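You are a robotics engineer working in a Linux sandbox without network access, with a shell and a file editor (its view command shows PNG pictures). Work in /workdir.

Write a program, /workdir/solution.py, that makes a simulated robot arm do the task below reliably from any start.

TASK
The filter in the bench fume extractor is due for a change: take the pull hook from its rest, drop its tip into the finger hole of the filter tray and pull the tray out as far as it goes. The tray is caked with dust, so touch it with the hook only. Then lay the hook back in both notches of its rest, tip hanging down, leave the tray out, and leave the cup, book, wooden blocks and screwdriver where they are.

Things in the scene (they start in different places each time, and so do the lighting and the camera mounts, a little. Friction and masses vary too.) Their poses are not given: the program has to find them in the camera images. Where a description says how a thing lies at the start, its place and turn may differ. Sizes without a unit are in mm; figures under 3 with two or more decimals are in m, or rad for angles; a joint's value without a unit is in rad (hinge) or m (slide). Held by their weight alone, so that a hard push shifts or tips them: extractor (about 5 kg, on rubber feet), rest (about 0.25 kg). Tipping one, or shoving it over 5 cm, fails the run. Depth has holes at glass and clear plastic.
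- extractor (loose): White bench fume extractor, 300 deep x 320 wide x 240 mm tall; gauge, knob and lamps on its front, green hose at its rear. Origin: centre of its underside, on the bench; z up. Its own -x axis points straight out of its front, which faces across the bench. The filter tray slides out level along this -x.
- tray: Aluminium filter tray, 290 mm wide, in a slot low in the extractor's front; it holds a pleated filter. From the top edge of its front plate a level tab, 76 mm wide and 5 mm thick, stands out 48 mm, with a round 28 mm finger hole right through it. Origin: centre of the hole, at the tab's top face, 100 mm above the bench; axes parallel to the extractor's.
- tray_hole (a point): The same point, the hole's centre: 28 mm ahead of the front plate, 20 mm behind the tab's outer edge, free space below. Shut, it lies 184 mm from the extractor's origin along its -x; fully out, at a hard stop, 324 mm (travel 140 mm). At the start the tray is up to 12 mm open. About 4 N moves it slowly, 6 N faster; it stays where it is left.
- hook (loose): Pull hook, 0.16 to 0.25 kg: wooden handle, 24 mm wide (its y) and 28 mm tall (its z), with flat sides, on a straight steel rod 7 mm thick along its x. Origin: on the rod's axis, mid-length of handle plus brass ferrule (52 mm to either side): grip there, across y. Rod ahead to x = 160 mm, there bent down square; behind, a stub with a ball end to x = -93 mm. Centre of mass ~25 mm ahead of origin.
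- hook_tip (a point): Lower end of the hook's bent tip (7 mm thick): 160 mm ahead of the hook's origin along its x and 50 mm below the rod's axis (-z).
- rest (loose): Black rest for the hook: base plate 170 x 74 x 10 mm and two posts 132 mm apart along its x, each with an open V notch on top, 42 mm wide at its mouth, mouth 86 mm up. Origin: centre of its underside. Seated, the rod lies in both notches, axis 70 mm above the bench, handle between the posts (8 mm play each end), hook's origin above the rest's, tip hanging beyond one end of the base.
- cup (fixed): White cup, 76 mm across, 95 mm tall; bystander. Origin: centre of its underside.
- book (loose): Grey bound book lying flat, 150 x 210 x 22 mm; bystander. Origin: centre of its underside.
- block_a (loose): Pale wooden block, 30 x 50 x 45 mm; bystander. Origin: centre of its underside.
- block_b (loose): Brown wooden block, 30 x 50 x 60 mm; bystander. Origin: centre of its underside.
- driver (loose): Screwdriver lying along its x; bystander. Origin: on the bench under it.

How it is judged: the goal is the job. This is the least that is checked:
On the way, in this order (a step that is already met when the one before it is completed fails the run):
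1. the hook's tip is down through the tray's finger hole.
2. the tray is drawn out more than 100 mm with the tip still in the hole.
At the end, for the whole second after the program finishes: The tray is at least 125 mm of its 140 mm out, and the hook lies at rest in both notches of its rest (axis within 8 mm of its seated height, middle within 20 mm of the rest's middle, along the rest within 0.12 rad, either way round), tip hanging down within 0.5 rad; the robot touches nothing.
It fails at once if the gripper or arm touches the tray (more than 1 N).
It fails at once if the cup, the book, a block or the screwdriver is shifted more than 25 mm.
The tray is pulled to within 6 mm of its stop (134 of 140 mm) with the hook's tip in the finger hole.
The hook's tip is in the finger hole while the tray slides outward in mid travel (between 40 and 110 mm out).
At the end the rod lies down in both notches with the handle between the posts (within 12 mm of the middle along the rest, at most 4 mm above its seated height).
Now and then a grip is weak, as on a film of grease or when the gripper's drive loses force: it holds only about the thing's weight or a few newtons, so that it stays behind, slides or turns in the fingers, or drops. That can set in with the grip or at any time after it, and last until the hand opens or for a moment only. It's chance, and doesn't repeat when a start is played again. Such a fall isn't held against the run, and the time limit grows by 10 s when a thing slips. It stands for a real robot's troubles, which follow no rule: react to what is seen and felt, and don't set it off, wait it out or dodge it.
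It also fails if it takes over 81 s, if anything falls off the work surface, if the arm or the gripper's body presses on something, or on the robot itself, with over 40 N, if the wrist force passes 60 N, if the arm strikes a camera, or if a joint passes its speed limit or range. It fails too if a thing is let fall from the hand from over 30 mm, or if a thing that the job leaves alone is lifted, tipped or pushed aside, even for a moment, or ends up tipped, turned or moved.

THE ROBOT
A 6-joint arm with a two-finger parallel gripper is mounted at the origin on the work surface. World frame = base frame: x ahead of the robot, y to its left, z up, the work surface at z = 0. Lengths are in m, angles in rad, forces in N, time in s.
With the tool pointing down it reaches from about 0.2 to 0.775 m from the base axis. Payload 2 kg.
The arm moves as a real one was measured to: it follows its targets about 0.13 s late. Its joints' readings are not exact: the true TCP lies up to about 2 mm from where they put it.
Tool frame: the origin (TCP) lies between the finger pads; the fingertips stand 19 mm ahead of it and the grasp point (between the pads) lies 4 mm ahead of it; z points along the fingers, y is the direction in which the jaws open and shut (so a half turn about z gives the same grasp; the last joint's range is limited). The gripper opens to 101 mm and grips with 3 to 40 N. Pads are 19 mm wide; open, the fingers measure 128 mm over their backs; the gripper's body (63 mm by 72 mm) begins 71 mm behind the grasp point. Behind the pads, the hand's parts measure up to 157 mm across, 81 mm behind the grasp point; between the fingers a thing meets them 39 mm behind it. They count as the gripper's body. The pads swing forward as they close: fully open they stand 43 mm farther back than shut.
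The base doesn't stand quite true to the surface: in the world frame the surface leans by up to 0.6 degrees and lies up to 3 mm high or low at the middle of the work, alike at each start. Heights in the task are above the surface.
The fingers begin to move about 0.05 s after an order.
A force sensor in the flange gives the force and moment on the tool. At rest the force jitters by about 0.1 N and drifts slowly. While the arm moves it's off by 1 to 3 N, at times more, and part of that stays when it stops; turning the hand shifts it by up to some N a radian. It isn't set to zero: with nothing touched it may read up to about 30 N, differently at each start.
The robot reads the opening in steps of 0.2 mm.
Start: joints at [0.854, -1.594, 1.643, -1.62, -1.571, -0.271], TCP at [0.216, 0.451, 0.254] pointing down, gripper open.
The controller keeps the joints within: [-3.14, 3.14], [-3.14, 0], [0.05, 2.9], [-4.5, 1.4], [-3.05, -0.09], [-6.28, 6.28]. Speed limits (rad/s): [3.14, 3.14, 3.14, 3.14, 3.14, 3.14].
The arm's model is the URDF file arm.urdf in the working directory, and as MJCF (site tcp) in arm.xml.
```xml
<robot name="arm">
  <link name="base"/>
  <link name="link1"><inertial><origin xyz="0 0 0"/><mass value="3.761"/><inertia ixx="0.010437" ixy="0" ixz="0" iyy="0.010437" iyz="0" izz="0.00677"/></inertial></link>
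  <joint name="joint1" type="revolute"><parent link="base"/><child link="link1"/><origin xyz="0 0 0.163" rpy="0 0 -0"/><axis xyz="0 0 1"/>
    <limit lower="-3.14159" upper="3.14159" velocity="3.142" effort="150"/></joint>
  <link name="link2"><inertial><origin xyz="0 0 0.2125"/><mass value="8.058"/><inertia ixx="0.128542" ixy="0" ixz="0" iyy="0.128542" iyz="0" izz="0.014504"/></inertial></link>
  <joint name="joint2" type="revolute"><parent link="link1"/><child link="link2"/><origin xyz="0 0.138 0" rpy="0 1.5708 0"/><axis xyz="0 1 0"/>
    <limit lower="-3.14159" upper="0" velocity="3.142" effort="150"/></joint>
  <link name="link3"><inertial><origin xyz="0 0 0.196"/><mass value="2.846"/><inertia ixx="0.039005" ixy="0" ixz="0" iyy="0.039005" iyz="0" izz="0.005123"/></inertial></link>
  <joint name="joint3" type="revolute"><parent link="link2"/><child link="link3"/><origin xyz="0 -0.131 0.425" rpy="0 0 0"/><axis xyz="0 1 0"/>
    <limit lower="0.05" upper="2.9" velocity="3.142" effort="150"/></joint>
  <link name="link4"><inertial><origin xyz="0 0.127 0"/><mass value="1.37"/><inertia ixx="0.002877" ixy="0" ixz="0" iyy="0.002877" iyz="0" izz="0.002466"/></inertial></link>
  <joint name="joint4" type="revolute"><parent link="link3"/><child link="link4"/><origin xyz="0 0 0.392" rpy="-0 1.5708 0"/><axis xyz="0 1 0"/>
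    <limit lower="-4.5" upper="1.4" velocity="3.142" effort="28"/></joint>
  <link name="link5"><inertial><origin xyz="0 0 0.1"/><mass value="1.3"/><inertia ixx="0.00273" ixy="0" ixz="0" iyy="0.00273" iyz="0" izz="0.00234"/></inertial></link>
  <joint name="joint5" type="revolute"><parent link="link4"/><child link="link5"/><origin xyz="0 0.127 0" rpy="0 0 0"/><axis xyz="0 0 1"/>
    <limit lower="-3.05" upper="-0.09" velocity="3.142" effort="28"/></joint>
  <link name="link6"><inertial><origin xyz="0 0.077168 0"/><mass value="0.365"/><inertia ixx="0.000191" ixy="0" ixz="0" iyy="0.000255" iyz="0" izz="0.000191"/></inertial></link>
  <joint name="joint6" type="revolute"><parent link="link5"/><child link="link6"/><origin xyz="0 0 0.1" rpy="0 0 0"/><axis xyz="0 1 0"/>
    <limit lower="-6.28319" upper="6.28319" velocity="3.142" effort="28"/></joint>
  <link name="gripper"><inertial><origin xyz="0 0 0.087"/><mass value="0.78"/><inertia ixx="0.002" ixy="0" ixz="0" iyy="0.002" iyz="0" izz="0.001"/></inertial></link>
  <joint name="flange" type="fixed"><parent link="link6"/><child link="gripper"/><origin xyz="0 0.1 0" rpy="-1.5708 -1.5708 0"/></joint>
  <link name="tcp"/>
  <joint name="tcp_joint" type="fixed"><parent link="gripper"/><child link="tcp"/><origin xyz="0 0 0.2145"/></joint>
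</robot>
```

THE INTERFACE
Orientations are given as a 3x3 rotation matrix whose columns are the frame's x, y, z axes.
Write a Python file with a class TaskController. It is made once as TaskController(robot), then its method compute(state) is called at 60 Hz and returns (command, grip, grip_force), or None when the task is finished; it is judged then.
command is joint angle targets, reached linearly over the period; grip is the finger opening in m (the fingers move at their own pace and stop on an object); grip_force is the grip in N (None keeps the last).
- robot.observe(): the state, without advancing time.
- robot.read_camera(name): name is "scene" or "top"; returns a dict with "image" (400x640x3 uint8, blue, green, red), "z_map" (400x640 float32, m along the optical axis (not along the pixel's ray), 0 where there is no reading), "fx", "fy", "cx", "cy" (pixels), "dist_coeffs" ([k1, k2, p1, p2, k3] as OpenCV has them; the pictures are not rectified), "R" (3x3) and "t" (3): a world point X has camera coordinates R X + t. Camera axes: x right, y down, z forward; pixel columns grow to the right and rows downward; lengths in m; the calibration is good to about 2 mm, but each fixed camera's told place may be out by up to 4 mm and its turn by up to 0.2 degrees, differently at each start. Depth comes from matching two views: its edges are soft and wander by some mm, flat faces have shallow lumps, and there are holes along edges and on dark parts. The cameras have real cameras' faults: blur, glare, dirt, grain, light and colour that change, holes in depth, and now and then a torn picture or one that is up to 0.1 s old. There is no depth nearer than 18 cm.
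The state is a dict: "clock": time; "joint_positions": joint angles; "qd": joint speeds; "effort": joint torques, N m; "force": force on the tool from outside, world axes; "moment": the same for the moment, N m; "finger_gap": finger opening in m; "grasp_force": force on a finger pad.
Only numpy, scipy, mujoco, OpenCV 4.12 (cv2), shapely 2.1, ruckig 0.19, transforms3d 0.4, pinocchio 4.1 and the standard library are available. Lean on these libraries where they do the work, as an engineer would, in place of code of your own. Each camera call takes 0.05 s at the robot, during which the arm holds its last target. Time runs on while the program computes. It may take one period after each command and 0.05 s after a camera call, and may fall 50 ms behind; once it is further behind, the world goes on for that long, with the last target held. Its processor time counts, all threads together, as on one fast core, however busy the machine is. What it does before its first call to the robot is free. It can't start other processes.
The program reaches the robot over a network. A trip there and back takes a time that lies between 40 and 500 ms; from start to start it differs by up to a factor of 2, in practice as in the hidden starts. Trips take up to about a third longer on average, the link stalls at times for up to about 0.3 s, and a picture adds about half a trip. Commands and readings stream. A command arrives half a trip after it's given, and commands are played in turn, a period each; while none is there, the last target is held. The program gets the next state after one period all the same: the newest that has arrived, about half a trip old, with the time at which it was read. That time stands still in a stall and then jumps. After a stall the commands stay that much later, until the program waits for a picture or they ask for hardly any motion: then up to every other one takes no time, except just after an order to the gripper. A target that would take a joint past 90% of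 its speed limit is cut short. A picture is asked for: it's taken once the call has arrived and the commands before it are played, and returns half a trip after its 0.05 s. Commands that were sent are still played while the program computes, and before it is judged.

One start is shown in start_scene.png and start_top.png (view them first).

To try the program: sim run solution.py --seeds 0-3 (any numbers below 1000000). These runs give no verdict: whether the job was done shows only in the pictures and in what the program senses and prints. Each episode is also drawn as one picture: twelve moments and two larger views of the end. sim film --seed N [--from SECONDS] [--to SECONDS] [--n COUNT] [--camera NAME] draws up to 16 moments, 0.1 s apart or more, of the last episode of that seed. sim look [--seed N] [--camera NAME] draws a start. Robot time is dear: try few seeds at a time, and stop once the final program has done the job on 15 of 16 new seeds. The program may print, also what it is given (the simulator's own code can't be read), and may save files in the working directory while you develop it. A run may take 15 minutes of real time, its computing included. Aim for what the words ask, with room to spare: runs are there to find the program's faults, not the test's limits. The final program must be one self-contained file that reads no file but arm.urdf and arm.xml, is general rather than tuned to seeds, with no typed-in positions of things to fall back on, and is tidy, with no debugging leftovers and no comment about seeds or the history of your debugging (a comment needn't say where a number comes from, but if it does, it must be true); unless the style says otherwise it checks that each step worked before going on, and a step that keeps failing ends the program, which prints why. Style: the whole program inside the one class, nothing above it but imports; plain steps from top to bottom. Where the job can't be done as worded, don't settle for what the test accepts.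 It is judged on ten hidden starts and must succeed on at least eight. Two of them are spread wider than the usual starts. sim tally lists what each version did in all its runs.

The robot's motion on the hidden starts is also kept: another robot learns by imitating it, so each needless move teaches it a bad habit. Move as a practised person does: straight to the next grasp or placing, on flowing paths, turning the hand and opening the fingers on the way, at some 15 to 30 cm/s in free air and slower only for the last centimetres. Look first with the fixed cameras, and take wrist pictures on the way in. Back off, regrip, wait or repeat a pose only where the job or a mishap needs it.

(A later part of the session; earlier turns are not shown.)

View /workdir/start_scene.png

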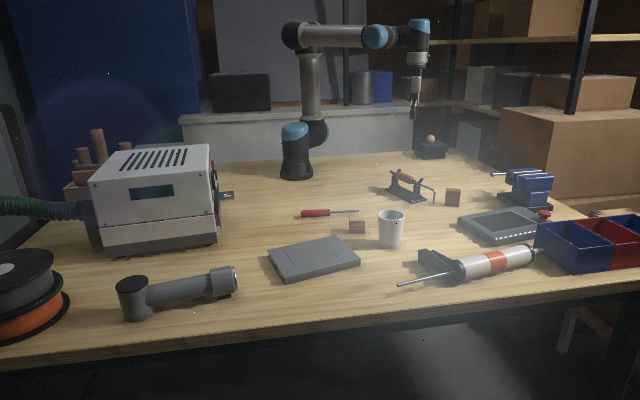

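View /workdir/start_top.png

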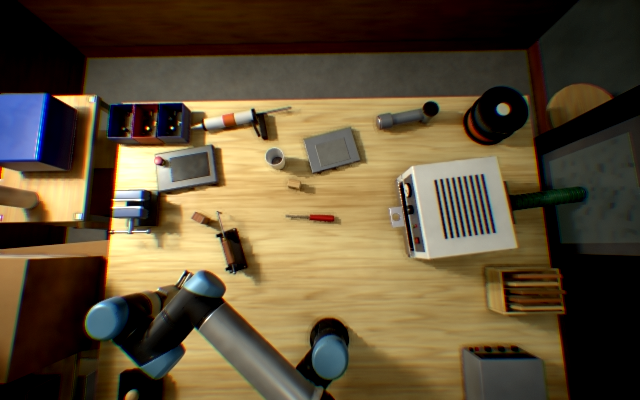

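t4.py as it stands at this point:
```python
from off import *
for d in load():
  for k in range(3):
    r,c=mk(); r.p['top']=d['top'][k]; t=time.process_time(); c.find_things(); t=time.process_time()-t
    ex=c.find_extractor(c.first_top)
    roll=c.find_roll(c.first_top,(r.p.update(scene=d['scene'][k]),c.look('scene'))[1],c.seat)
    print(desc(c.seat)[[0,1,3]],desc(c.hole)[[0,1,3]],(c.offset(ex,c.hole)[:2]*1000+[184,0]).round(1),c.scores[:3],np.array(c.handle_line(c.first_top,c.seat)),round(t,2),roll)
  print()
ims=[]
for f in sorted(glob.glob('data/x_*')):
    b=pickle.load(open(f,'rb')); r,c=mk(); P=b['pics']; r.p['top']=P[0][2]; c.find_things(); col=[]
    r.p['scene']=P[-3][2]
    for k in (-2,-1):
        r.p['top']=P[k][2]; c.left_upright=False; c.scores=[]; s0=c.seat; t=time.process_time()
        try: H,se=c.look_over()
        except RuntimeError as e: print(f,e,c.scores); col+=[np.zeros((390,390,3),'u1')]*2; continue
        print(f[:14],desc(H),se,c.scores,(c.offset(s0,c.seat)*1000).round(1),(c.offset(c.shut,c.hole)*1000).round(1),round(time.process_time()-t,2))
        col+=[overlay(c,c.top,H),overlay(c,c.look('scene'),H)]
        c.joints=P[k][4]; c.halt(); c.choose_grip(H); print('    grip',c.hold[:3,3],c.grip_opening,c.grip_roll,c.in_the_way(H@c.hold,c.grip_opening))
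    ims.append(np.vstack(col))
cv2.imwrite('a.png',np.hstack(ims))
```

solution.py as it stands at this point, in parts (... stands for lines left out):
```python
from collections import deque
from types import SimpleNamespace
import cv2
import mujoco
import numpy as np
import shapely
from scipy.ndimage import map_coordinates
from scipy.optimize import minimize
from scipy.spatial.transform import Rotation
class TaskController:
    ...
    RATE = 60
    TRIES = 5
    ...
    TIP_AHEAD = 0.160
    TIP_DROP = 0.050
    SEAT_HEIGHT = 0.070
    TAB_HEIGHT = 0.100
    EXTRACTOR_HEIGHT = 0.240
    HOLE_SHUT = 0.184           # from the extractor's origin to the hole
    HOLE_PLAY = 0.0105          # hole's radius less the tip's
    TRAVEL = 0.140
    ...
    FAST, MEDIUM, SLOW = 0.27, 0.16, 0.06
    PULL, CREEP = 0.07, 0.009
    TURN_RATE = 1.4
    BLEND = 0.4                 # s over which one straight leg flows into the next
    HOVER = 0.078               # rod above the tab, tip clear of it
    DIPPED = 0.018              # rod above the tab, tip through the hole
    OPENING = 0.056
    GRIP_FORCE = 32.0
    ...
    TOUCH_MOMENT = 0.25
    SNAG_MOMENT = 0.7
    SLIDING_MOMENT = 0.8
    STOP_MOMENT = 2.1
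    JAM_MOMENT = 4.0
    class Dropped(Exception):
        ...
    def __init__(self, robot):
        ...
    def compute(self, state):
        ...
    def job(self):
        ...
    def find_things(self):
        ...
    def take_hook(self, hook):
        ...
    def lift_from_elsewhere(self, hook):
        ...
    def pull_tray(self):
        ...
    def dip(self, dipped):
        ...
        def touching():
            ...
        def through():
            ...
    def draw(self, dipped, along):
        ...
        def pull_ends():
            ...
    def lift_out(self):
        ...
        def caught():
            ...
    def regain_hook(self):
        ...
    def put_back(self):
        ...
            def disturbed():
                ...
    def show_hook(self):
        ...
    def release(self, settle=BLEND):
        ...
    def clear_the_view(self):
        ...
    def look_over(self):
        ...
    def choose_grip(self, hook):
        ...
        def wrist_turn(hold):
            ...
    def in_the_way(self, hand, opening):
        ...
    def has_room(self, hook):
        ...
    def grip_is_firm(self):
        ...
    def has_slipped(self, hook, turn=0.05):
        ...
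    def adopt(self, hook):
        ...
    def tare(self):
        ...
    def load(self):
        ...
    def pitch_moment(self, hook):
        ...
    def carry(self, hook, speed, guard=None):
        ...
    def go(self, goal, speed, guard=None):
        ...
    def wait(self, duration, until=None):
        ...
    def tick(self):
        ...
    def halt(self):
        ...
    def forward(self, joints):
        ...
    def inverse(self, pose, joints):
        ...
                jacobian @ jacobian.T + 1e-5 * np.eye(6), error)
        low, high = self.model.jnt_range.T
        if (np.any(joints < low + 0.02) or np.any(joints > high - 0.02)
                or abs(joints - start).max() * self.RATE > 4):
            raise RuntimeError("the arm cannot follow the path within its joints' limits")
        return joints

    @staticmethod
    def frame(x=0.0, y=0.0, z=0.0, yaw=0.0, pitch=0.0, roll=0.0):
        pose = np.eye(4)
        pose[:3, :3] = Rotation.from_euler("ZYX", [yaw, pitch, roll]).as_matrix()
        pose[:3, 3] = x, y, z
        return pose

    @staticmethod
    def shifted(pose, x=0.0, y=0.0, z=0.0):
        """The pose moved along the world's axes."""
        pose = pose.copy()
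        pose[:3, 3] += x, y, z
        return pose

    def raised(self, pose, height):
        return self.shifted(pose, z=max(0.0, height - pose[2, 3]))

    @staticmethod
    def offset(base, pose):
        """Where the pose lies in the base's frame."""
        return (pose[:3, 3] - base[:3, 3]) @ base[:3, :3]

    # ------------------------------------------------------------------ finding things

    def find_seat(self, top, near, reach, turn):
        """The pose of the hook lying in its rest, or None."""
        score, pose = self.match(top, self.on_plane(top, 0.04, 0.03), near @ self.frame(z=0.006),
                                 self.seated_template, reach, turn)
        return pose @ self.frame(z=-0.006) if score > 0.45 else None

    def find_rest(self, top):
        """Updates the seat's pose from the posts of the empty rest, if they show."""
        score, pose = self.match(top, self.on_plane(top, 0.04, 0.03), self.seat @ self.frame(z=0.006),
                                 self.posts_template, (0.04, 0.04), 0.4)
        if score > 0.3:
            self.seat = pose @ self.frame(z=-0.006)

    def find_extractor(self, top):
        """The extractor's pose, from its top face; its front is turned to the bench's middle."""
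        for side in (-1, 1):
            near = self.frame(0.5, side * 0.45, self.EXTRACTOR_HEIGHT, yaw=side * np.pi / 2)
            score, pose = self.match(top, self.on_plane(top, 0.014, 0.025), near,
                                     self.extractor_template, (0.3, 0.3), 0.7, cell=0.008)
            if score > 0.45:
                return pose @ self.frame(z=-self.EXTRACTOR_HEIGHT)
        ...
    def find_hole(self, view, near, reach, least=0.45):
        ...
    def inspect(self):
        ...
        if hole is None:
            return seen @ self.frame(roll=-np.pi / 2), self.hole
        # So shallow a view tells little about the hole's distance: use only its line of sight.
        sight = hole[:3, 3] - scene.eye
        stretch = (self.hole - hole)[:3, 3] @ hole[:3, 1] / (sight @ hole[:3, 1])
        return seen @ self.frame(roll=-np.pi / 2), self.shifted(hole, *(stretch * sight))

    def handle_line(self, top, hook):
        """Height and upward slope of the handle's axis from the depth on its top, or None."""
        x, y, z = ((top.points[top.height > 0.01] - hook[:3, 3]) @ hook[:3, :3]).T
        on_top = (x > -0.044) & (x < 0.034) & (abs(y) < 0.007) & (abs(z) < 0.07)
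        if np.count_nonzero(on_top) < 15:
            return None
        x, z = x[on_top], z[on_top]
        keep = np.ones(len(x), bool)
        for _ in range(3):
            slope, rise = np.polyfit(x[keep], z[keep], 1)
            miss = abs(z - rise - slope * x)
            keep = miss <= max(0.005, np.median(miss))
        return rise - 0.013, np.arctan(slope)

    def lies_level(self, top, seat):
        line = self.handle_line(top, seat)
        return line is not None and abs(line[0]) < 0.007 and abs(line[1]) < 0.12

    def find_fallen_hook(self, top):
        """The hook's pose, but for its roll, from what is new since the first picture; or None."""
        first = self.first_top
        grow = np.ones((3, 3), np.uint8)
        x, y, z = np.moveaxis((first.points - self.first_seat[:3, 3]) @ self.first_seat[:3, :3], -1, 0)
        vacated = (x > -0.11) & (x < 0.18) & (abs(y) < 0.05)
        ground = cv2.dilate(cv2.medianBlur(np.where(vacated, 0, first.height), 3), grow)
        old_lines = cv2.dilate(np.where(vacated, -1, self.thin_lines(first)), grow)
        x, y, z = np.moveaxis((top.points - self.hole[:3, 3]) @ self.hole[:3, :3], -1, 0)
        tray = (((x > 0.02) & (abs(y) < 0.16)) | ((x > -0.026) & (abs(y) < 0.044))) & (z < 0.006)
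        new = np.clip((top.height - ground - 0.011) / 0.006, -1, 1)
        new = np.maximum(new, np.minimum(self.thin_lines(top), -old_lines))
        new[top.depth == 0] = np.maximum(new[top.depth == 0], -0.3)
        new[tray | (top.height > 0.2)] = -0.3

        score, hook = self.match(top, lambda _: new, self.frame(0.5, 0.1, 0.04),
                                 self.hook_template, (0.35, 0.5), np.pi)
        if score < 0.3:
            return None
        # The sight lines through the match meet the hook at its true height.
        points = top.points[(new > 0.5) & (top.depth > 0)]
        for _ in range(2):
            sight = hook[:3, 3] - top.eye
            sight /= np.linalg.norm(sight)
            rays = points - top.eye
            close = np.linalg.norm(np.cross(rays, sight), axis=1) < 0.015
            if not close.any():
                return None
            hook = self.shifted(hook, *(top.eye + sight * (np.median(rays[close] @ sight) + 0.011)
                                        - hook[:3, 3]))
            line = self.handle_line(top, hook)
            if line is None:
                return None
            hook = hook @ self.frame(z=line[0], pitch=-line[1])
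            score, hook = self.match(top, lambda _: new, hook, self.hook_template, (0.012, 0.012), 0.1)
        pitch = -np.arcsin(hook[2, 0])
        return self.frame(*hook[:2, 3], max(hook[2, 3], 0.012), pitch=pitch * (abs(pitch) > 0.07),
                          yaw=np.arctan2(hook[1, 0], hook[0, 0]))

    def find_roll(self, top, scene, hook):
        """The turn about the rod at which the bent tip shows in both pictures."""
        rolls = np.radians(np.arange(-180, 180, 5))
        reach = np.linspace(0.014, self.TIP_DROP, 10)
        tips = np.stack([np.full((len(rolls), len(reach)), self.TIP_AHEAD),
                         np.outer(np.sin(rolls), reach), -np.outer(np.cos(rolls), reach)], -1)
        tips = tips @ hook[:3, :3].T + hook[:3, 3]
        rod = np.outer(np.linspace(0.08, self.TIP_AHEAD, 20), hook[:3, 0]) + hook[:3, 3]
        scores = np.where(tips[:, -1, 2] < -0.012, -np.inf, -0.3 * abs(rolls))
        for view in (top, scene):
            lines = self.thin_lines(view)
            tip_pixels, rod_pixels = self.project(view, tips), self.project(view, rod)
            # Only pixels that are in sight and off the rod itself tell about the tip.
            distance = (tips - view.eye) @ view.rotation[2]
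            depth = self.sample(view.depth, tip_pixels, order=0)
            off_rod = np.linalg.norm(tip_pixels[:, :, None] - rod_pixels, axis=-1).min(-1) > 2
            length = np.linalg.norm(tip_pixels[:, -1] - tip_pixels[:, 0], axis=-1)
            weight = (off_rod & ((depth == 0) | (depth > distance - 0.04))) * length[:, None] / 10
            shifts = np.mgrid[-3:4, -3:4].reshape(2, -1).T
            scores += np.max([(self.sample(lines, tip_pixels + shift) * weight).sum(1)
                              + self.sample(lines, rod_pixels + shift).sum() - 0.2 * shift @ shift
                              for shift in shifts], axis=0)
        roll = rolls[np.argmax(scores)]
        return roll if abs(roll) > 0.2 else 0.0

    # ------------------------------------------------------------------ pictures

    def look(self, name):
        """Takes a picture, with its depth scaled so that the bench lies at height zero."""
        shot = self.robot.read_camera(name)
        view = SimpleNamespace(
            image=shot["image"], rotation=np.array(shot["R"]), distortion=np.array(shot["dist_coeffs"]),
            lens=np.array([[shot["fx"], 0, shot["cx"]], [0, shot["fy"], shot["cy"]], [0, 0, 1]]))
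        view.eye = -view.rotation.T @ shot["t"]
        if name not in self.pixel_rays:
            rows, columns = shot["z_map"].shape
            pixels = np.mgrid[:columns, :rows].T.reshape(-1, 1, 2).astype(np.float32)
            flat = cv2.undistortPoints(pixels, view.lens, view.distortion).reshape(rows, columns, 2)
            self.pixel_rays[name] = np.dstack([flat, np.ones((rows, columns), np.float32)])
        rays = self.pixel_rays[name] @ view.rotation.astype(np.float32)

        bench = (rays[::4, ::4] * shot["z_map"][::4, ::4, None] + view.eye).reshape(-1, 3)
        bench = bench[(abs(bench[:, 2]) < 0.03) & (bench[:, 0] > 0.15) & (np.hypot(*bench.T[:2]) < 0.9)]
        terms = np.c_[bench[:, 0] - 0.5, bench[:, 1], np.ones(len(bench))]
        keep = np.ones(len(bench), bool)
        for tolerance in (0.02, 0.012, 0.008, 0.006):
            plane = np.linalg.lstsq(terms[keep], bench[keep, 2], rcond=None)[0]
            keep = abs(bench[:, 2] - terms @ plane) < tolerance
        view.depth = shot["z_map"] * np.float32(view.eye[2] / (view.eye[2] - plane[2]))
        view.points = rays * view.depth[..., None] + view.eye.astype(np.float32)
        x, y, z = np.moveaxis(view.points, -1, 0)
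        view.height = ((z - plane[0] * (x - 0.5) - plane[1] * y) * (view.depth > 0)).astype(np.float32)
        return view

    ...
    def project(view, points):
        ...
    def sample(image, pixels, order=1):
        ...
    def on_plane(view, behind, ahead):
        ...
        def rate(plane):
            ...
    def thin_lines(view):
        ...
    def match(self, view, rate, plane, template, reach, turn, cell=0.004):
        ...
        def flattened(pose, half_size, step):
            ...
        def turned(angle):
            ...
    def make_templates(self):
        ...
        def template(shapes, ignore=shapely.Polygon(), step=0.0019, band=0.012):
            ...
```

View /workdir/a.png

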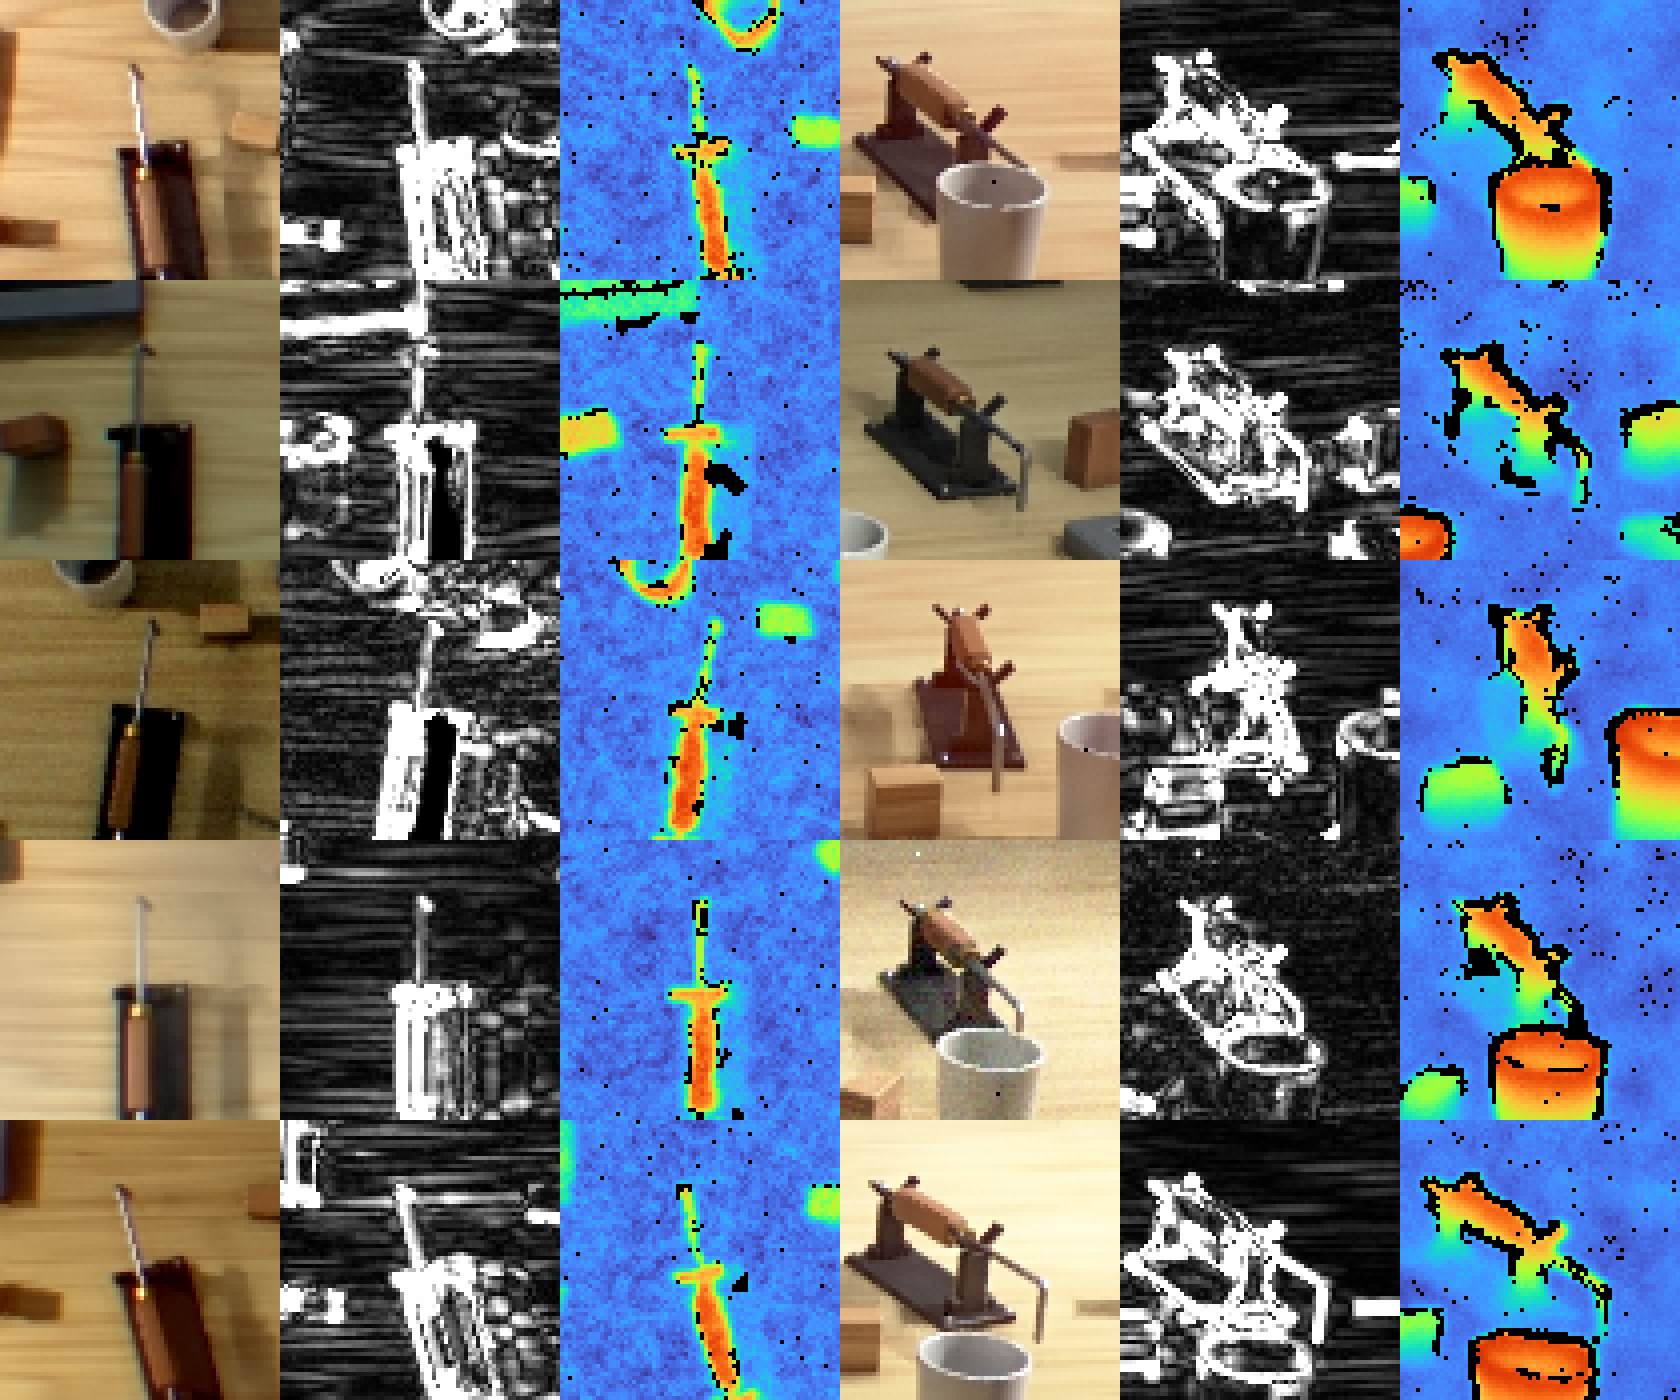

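```bash
cd /workdir; cat > ed.py <<'E'
import re
def sub(old,new,f='solution.py'):
    s=open(f).read(); assert s.count(old)==1,(s.count(old),old); open(f,'w').write(s.replace(old,new))
def method(name,new,f='solution.py'):
    s=open(f).read(); m=re.search(r'(    @staticmethod\n)?    def %s\(.*?\n(?=\n    (def |@|# ---)|\Z)'%name,s,re.S); assert m,name
    open(f,'w').write(s[:m.start()]+new.strip('\n')+'\n'+s[m.end():])
E
python3 - <<'E'
from ed import *
method('find_seat','''
    def find_seat(self, top, near, reach, turn):
        """The pose of the hook lying in its rest, or None."""
        rate = self.on_plane(top, 0.04, 0.03)
        _, pose = self.match(top, rate, near @ self.frame(z=0.006), self.seated_template, reach, turn)
        fits = [self.match(top, rate, pose @ self.frame(yaw=yaw), self.seated_template, (0.008, 0.008), 0.09)
                for yaw in (0, np.pi)]
        # Handle and posts look alike from either end: the long rod tells which is the front.
        rod = np.outer(np.linspace(0.105, 0.155, 15), [1, 0, 0]) - [0, 0, 0.006]
        shows = [max(self.shows(top, (rod + [0, y, 0]) @ pose[:3, :3].T + pose[:3, 3]).mean()
                     for y in np.linspace(-0.006, 0.006, 5)) for _, pose in fits]
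        score, pose = fits[np.argmax(shows)]
        if score < 0.45 or abs(shows[0] - shows[1]) < 0.4:
            return None
        return pose @ self.frame(z=-0.006)
''')
method('handle_line','''
    def handle_line(self, top, hook):
        """How far the handle lies above the given pose, and its upward slope; None if unseen."""
        x, y, z = ((top.points[top.height > 0.01] - hook[:3, 3]) @ hook[:3, :3]).T
        stations = np.linspace(-0.036, 0.024, 5)
        slices = [z[(abs(x - at) < 0.009) & (abs(y) < 0.012) & (abs(z) < 0.07)] for at in stations]
        tops = [(at, np.percentile(heights, 70)) for at, heights in zip(stations, slices)
                if len(heights) > 5]
        if len(tops) < 3:
            return None
        slope, rise = np.polyfit(*np.array(tops).T, 1)
        return rise - 0.013, np.arctan(slope)

    def slide_to_handle(self, top, hook):
        """Moves the pose along its rod to where the handle's own colour begins and ends."""
        x, y = np.meshgrid(np.arange(-85, 76) / 1000, np.linspace(-0.005, 0.005, 5))
        strip = np.stack([x, y, np.full_like(x, 0.01)], -1) @ hook[:3, :3].T + hook[:3, 3]
        pixels = self.project(top, strip).astype(np.float32)
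        colours = np.sqrt(cv2.remap(top.image, pixels, None, cv2.INTER_LINEAR).mean(0))
        unlike = np.linalg.norm(colours - np.median(colours[55:105], axis=0), axis=1)
        unlike = np.minimum(unlike / (np.median(np.r_[unlike[:30], unlike[-30:]]) + 1e-3), 1)
        shifts = np.arange(-20, 21)
        steps = [unlike[rear - 10:rear].sum() - unlike[rear:rear + 10].sum()
                 + unlike[front:front + 10].sum() - unlike[front - 10:front].sum()
                 for rear, front in zip(shifts + 85 - 52, shifts + 85 + 40)]
        return hook @ self.frame(shifts[np.argmax(steps)] / 1000)
''')
method('find_roll','''
    def find_roll(self, top, scene, hook):
        """The turn about the rod at which the bent tip shows in both pictures."""
        rolls = np.radians(np.arange(-180, 180, 5))
        reach = np.linspace(0.014, self.TIP_DROP, 10)
        tips = np.stack([np.full((len(rolls), len(reach)), self.TIP_AHEAD),
                         np.outer(np.sin(rolls), reach), -np.outer(np.cos(rolls), reach)], -1)
        tips = tips @ hook[:3, :3].T + hook[:3, 3]
        rod = np.outer(np.linspace(0.09, self.TIP_AHEAD, 15), hook[:3, 0]) + hook[:3, 3]
        scores = np.where(tips[:, -1, 2] < -0.015, -np.inf, -1.2 * abs(rolls))
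        for view, slack in ((top, 2), (scene, 4)):
            # Only pixels off the rod itself tell about the tip, and each of them counts once.
            tip_pixels, rod_pixels = self.project(view, tips), self.project(view, rod)
            off_rod = np.linalg.norm(tip_pixels[:, :, None] - rod_pixels, axis=-1).min(-1) > 2.5
            weight = off_rod * np.linalg.norm(tip_pixels[:, 1:2] - tip_pixels[:, :1], axis=-1)
            shifts = np.mgrid[-slack:slack + 1, -slack:slack + 1].reshape(2, -1).T
            scores += np.max([(self.shows(view, tips, shift) * weight).sum(1)
                              + self.shows(view, rod, shift).sum() - 2 * shift @ shift / slack ** 2
                              for shift in shifts], axis=0)
        roll = rolls[np.argmax(scores)]
        return roll if abs(roll) > 0.2 else 0.0

    def shows(self, view, points, shift=0):
        """Rates from -1 to 1 whether a thin rod is seen at each point; 0 where it is hidden."""
        pixels = self.project(view, points) + shift
        depth = self.sample(view.depth, pixels, order=0)
        distance = (points - view.eye) @ view.rotation[2]
        height = np.maximum(points[..., 2], 0.005)
        to_bench = np.minimum(distance * height / (view.eye[2] - height), 0.08)
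        by_depth = np.where(depth == 0, 0.5, np.clip(3.2 - 5 * (depth - distance) / to_bench, -1, 1))
        by_colour = self.sample(self.thin_lines(view), pixels)
        trust_depth = np.clip((height - 0.015) / 0.03, 0, 0.75)
        hidden = (depth > 0) & (depth < distance - 0.035)
        return (trust_depth * by_depth + (1 - trust_depth) * by_colour) * ~hidden
''')
method('thin_lines','''
    @staticmethod
    def thin_lines(view):
        """Rates each pixel from -1 to 1 for being on something thin, unlike what is round it."""
        if view.lines is None:
            smooth = cv2.GaussianBlur(view.image, (0, 0), 0.6)
            contrast = np.linalg.norm(np.log((smooth + np.float32(15))
                                             / (cv2.medianBlur(smooth, 9) + np.float32(15))), axis=-1)
            grain = np.median(contrast[(view.depth > 0) & (abs(view.height) < 0.005)])
            view.lines = np.clip(contrast / (2.5 * grain + 0.05) - 1, -1, 1)
        return view.lines
''')
sub("view.eye = -view","view.lines = None\n        view.eye = -view")
sub("""        pitch = -np.arcsin(hook[2, 0])
""","""        hook = self.slide_to_handle(top, hook)
        pitch = -np.arcsin(hook[2, 0])
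""")
sub("pitch * (abs(pitch) > 0.07)","pitch * (hook[2, 3] > 0.017)")
E
sed -i 's/round(t,2),roll)/round(t,2),roll,c.offset(c.seat,c.slide_to_handle(c.first_top,c.seat))[0].round(4))/; s/c.scores\[:3\]/c.scores[:5]/' t4.py; python3 t4.py
```

View /workdir/a.png

```text
[510.1 229.1  10.3] [ 567.1 -205.9  -90.9] [ 1.  -3.2] [0.6, 0.6, 0.55, 0.69, 0.7] [-0.0058 -0.0767] 0.31 0.2617993877991494 0.003
[510.4 229.2   9.7] [ 566.9 -206.6  -90.7] [ 1.9 -1.8] [0.62, 0.62, 0.55, 0.7, 0.7] [-0.0069 -0.1109] 0.3 0.3490658503988659 0.003
[510.5 228.7   9.6] [ 566.8 -206.5  -90.7] [ 1.2 -3.1] [0.62, 0.61, 0.55, 0.7, 0.7] [-0.0047  0.0109] 0.29 0.0 0.003

[407.9 401.8   3.1] [ 420.5 -115.8  -84. ] [0.8 0.1] [0.61, 0.61, 0.52, 0.72, 0.73] [-0.0018 -0.0592] 0.26 0.0 0.004
[407.7 401.6   2.9] [ 421.2 -115.5  -84.2] [-0.3  1. ] [0.61, 0.61, 0.53, 0.68, 0.72] [-0.0026  0.0086] 0.26 0.0 0.004
[408.2 401.7   3.2] [ 421.5 -116.2  -84. ] [0.4 2.3] [0.63, 0.63, 0.53, 0.68, 0.72] [-0.0026 -0.0369] 0.3 0.0 0.004

[487.7 210.2  -7.1] [ 479.7 -229.5 -100. ] [-6.1 -0.3] [0.62, 0.62, 0.56, 0.69, 0.71] [-0.0013 -0.0361] 0.3 0.0 0.002
[487.6 210.6  -7.8] [ 479.  -230.3 -100. ] [-5.1 -1.2] [0.57, 0.57, 0.63, 0.7, 0.73] [-0.0002 -0.0353] 0.28 0.0 0.002
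[487.6 211.1  -7.2] [ 478.  -230.2 -100.2] [-5.4 -0.3] [0.58, 0.58, 0.52, 0.69, 0.7] [0.001  0.0074] 0.3 0.0 0.002

[416.8 272.9   3.2] [ 575.6 -187.4 -101.1] [-5.6  0.3] [0.62, 0.62, 0.55, 0.73, 0.69] [-0.0035 -0.0363] 0.31 0.0 0.006
[417.8 272.1   3.6] [ 575.4 -186.8 -101. ] [-6.1  0.7] [0.63, 0.63, 0.56, 0.73, 0.68] [-0.0036 -0.025 ] 0.29 0.0 0.005
[417.5 272.7   3.2] [ 575.5 -187.6 -101.2] [-5.7  0.2] [0.64, 0.64, 0.58, 0.72, 0.69] [-0.0028  0.0442] 0.3 0.0 0.006

[450.7 402.9 -15.4] [ 488.6 -174.1  -96.3] [ 3.2 -0.2] [0.61, 0.61, 0.54, 0.71, 0.69] [-0.0042 -0.0479] 0.28 0.0 0.007
[450.4 403.6 -15.9] [ 489.8 -173.8  -96.2] [3.4 1.8] [0.64, 0.64, 0.57, 0.71, 0.7] [-0.0021 -0.0402] 0.29 0.0 0.007
[450.4 403.  -15.5] [ 489.5 -174.5  -96.9] [ 4.  -0.8] [0.64, 0.64, 0.57, 0.68, 0.68] [-0.0058 -0.0064] 0.3 0.0 0.007

[465.1 243.6  -7.7] [ 505.7 -172.6 -101.2] [-4.2 -0.1] [0.6, 0.6, 0.52, 0.72, 0.71] [-0.005  -0.0464] 0.31 0.0 0.007
[466.  243.6  -7.7] [ 505.8 -172.2 -101.6] [-4.8 -1.1] [0.59, 0.59, 0.53, 0.71, 0.71] [-0.0031 -0.0101] 0.29 0.0 0.006
[465.6 243.   -7.7] [ 505.9 -172.5 -101.6] [-4.  -1.1] [0.6, 0.6, 0.55, 0.72, 0.71] [-0.0025 -0.0089] 0.29 0.0 0.005

[450.1 288.5  14.5] [ 589.1 -238.3 -100.1] [-1.9  0.4] [0.65, 0.65, 0.59, 0.7, 0.71] [-0.0043  0.042 ] 0.29 0.0 0.004
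[448.9 288.4  13.8] [ 589.5 -237.9 -100.1] [-2.   1.1] [0.65, 0.65, 0.6, 0.71, 0.71] [-0.0022  0.0012] 0.29 0.0 0.006
[450.4 289.2  14.3] [ 589.1 -237.9 -100.2] [-2.4 -0.3] [0.64, 0.64, 0.57, 0.71, 0.74] [-0.0033  0.0059] 0.28 0.0 0.004

[489.5 226.4  12.3] [ 594.6 -186.5  -97.1] [-0.   0.8] [0.62, 0.62, 0.57, 0.73, 0.68] [-0.0024  0.0864] 0.28 0.0 0.001
[489.2 225.9  12.5] [ 595.  -187.   -97.4] [0.2 0.4] [0.64, 0.64, 0.57, 0.74, 0.72] [-0.0015 -0.0615] 0.28 0.0 0.002
[489.9 225.6  12.6] [ 593.9 -186.7  -97.3] [-0.2 -0.6] [0.63, 0.63, 0.56, 0.72, 0.74] [-0.0022 -0.0008] 0.31 0.0 0.001

data/x_back_17 [491.5 -17.2  41.7 -85.2 -23.3  55. ] False [0.65, 0.15, 0.15, 0.15, 0.41, 0.41, 0.41, 0.61] [ 0.4 -2.9  0. ] [-118.6    0.2    0. ] 0.39
    grip [0.    0.    0.002] 0.056 0 4
data/x_back_17 [490.5 -13.7  41.8 -87.  -30.6  50. ] False [0.64, 0.15, 0.15, 0.14, 0.38, 0.38, 0.37, 0.58] [ 1. -1.  0.] [-119.2   -1.1    0. ] 0.35
    grip [0.014 0.    0.002] 0.056 0 0
data/x_carry_1 [583.6   6.9  12.5 -96.    0.  -90. ] False [0.67, 0.11, 0.11, 0.1, 0.45, 0.44, 0.44, 0.54] [-1.4 -1.3  0. ] [-4.2  0.5  0. ] 0.41
    grip [ 0.     -0.0085  0.    ] 0.056 1.5707963267948966 0
data/x_carry_1 [582.9   4.3  14.  -96.4   0.  -90. ] False [0.69, 0.17, 0.17, 0.19, 0.46, 0.45, 0.45, 0.61] [1.3 0.7 0. ] [-4.3  0.8  0. ] 0.38
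    grip [ 0.    -0.007  0.   ] 0.056 1.5707963267948966 0
data/x_carry_1 [485.9 118.   21.6 -68.6  -7.   -0. ] False [0.69, 0.13, 0.13, 0.13, 0.51, 0.51, 0.51, 0.65] [-1.  -1.6  0. ] [-1.9  0.3  0. ] 0.41
    grip [0.    0.    0.002] 0.056 0 0
data/x_carry_1 [486.9 119.1  22.8 -68.7  -4.9   0. ] False [0.69, 0.13, 0.13, 0.13, 0.51, 0.51, 0.51, 0.67] [-0.   0.3  0. ] [-2.2  1.3  0. ] 0.37
    grip [0.    0.    0.002] 0.056 0 0
data/x_pull_17 [618.2  17.1  36.  -99.3 -24.1  90. ] False [0.64, 0.13, 0.13, 0.11, 0.42, 0.41, 0.41, 0.49] [-3.2 -6.5  0. ] [-45.4  -0.2   0. ] 0.42
    grip [0.    0.002 0.   ] 0.056 -1.5707963267948966 0
data/x_pull_17 [616.9  18.5  39.3 -99.  -22.   60. ] False [0.67, 0.13, 0.13, 0.13, 0.38, 0.38, 0.38, 0.58] [2.7 2.9 0. ] [-46.1  -0.3   0. ] 0.38
    grip [0.    0.002 0.   ] 0.042 -1.5707963267948966 5
data/x_weak_17 [623.3 -47.1  21.1 -99.8  -6.2   0. ] False [0.67, 0.13, 0.13, 0.12, 0.5, 0.5, 0.5, 0.61] [-1.7 -0.2  0. ] [-2.7  0.5  0. ] 0.41
    grip [0.    0.    0.002] 0.056 0 0
data/x_weak_17 [ 623.2  -47.8   22.6 -101.    -9.2   -0. ] False [0.69, 0.13, 0.13, 0.13, 0.49, 0.49, 0.49, 0.63] [-0.4 -0.2  0. ] [-2.5 -1.1  0. ] 0.38
    grip [0.    0.    0.002] 0.056 0 2
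data/x_weakpul [433.5 -29.8  34.6 -87.4 -23.6  50. ] False [0.64, 0.13, 0.13, 0.14, 0.46, 0.46, 0.46, 0.66] [0.7 2.9 0. ] [-137.1   -0.4    0. ] 0.4
    grip [0.026 0.    0.002] 0.056 0 2
data/x_weakpul [432.5 -41.   39.5  95.1  14.2  90. ] False [0.64, 0.12, 0.12, 0.12, 0.44, 0.44, 0.44, 0.61] [ 0.1 -1.7  0. ] [-134.6   -1.2    0. ] 0.39
    grip [0.    0.002 0.   ] 0.056 -1.5707963267948966 0
```

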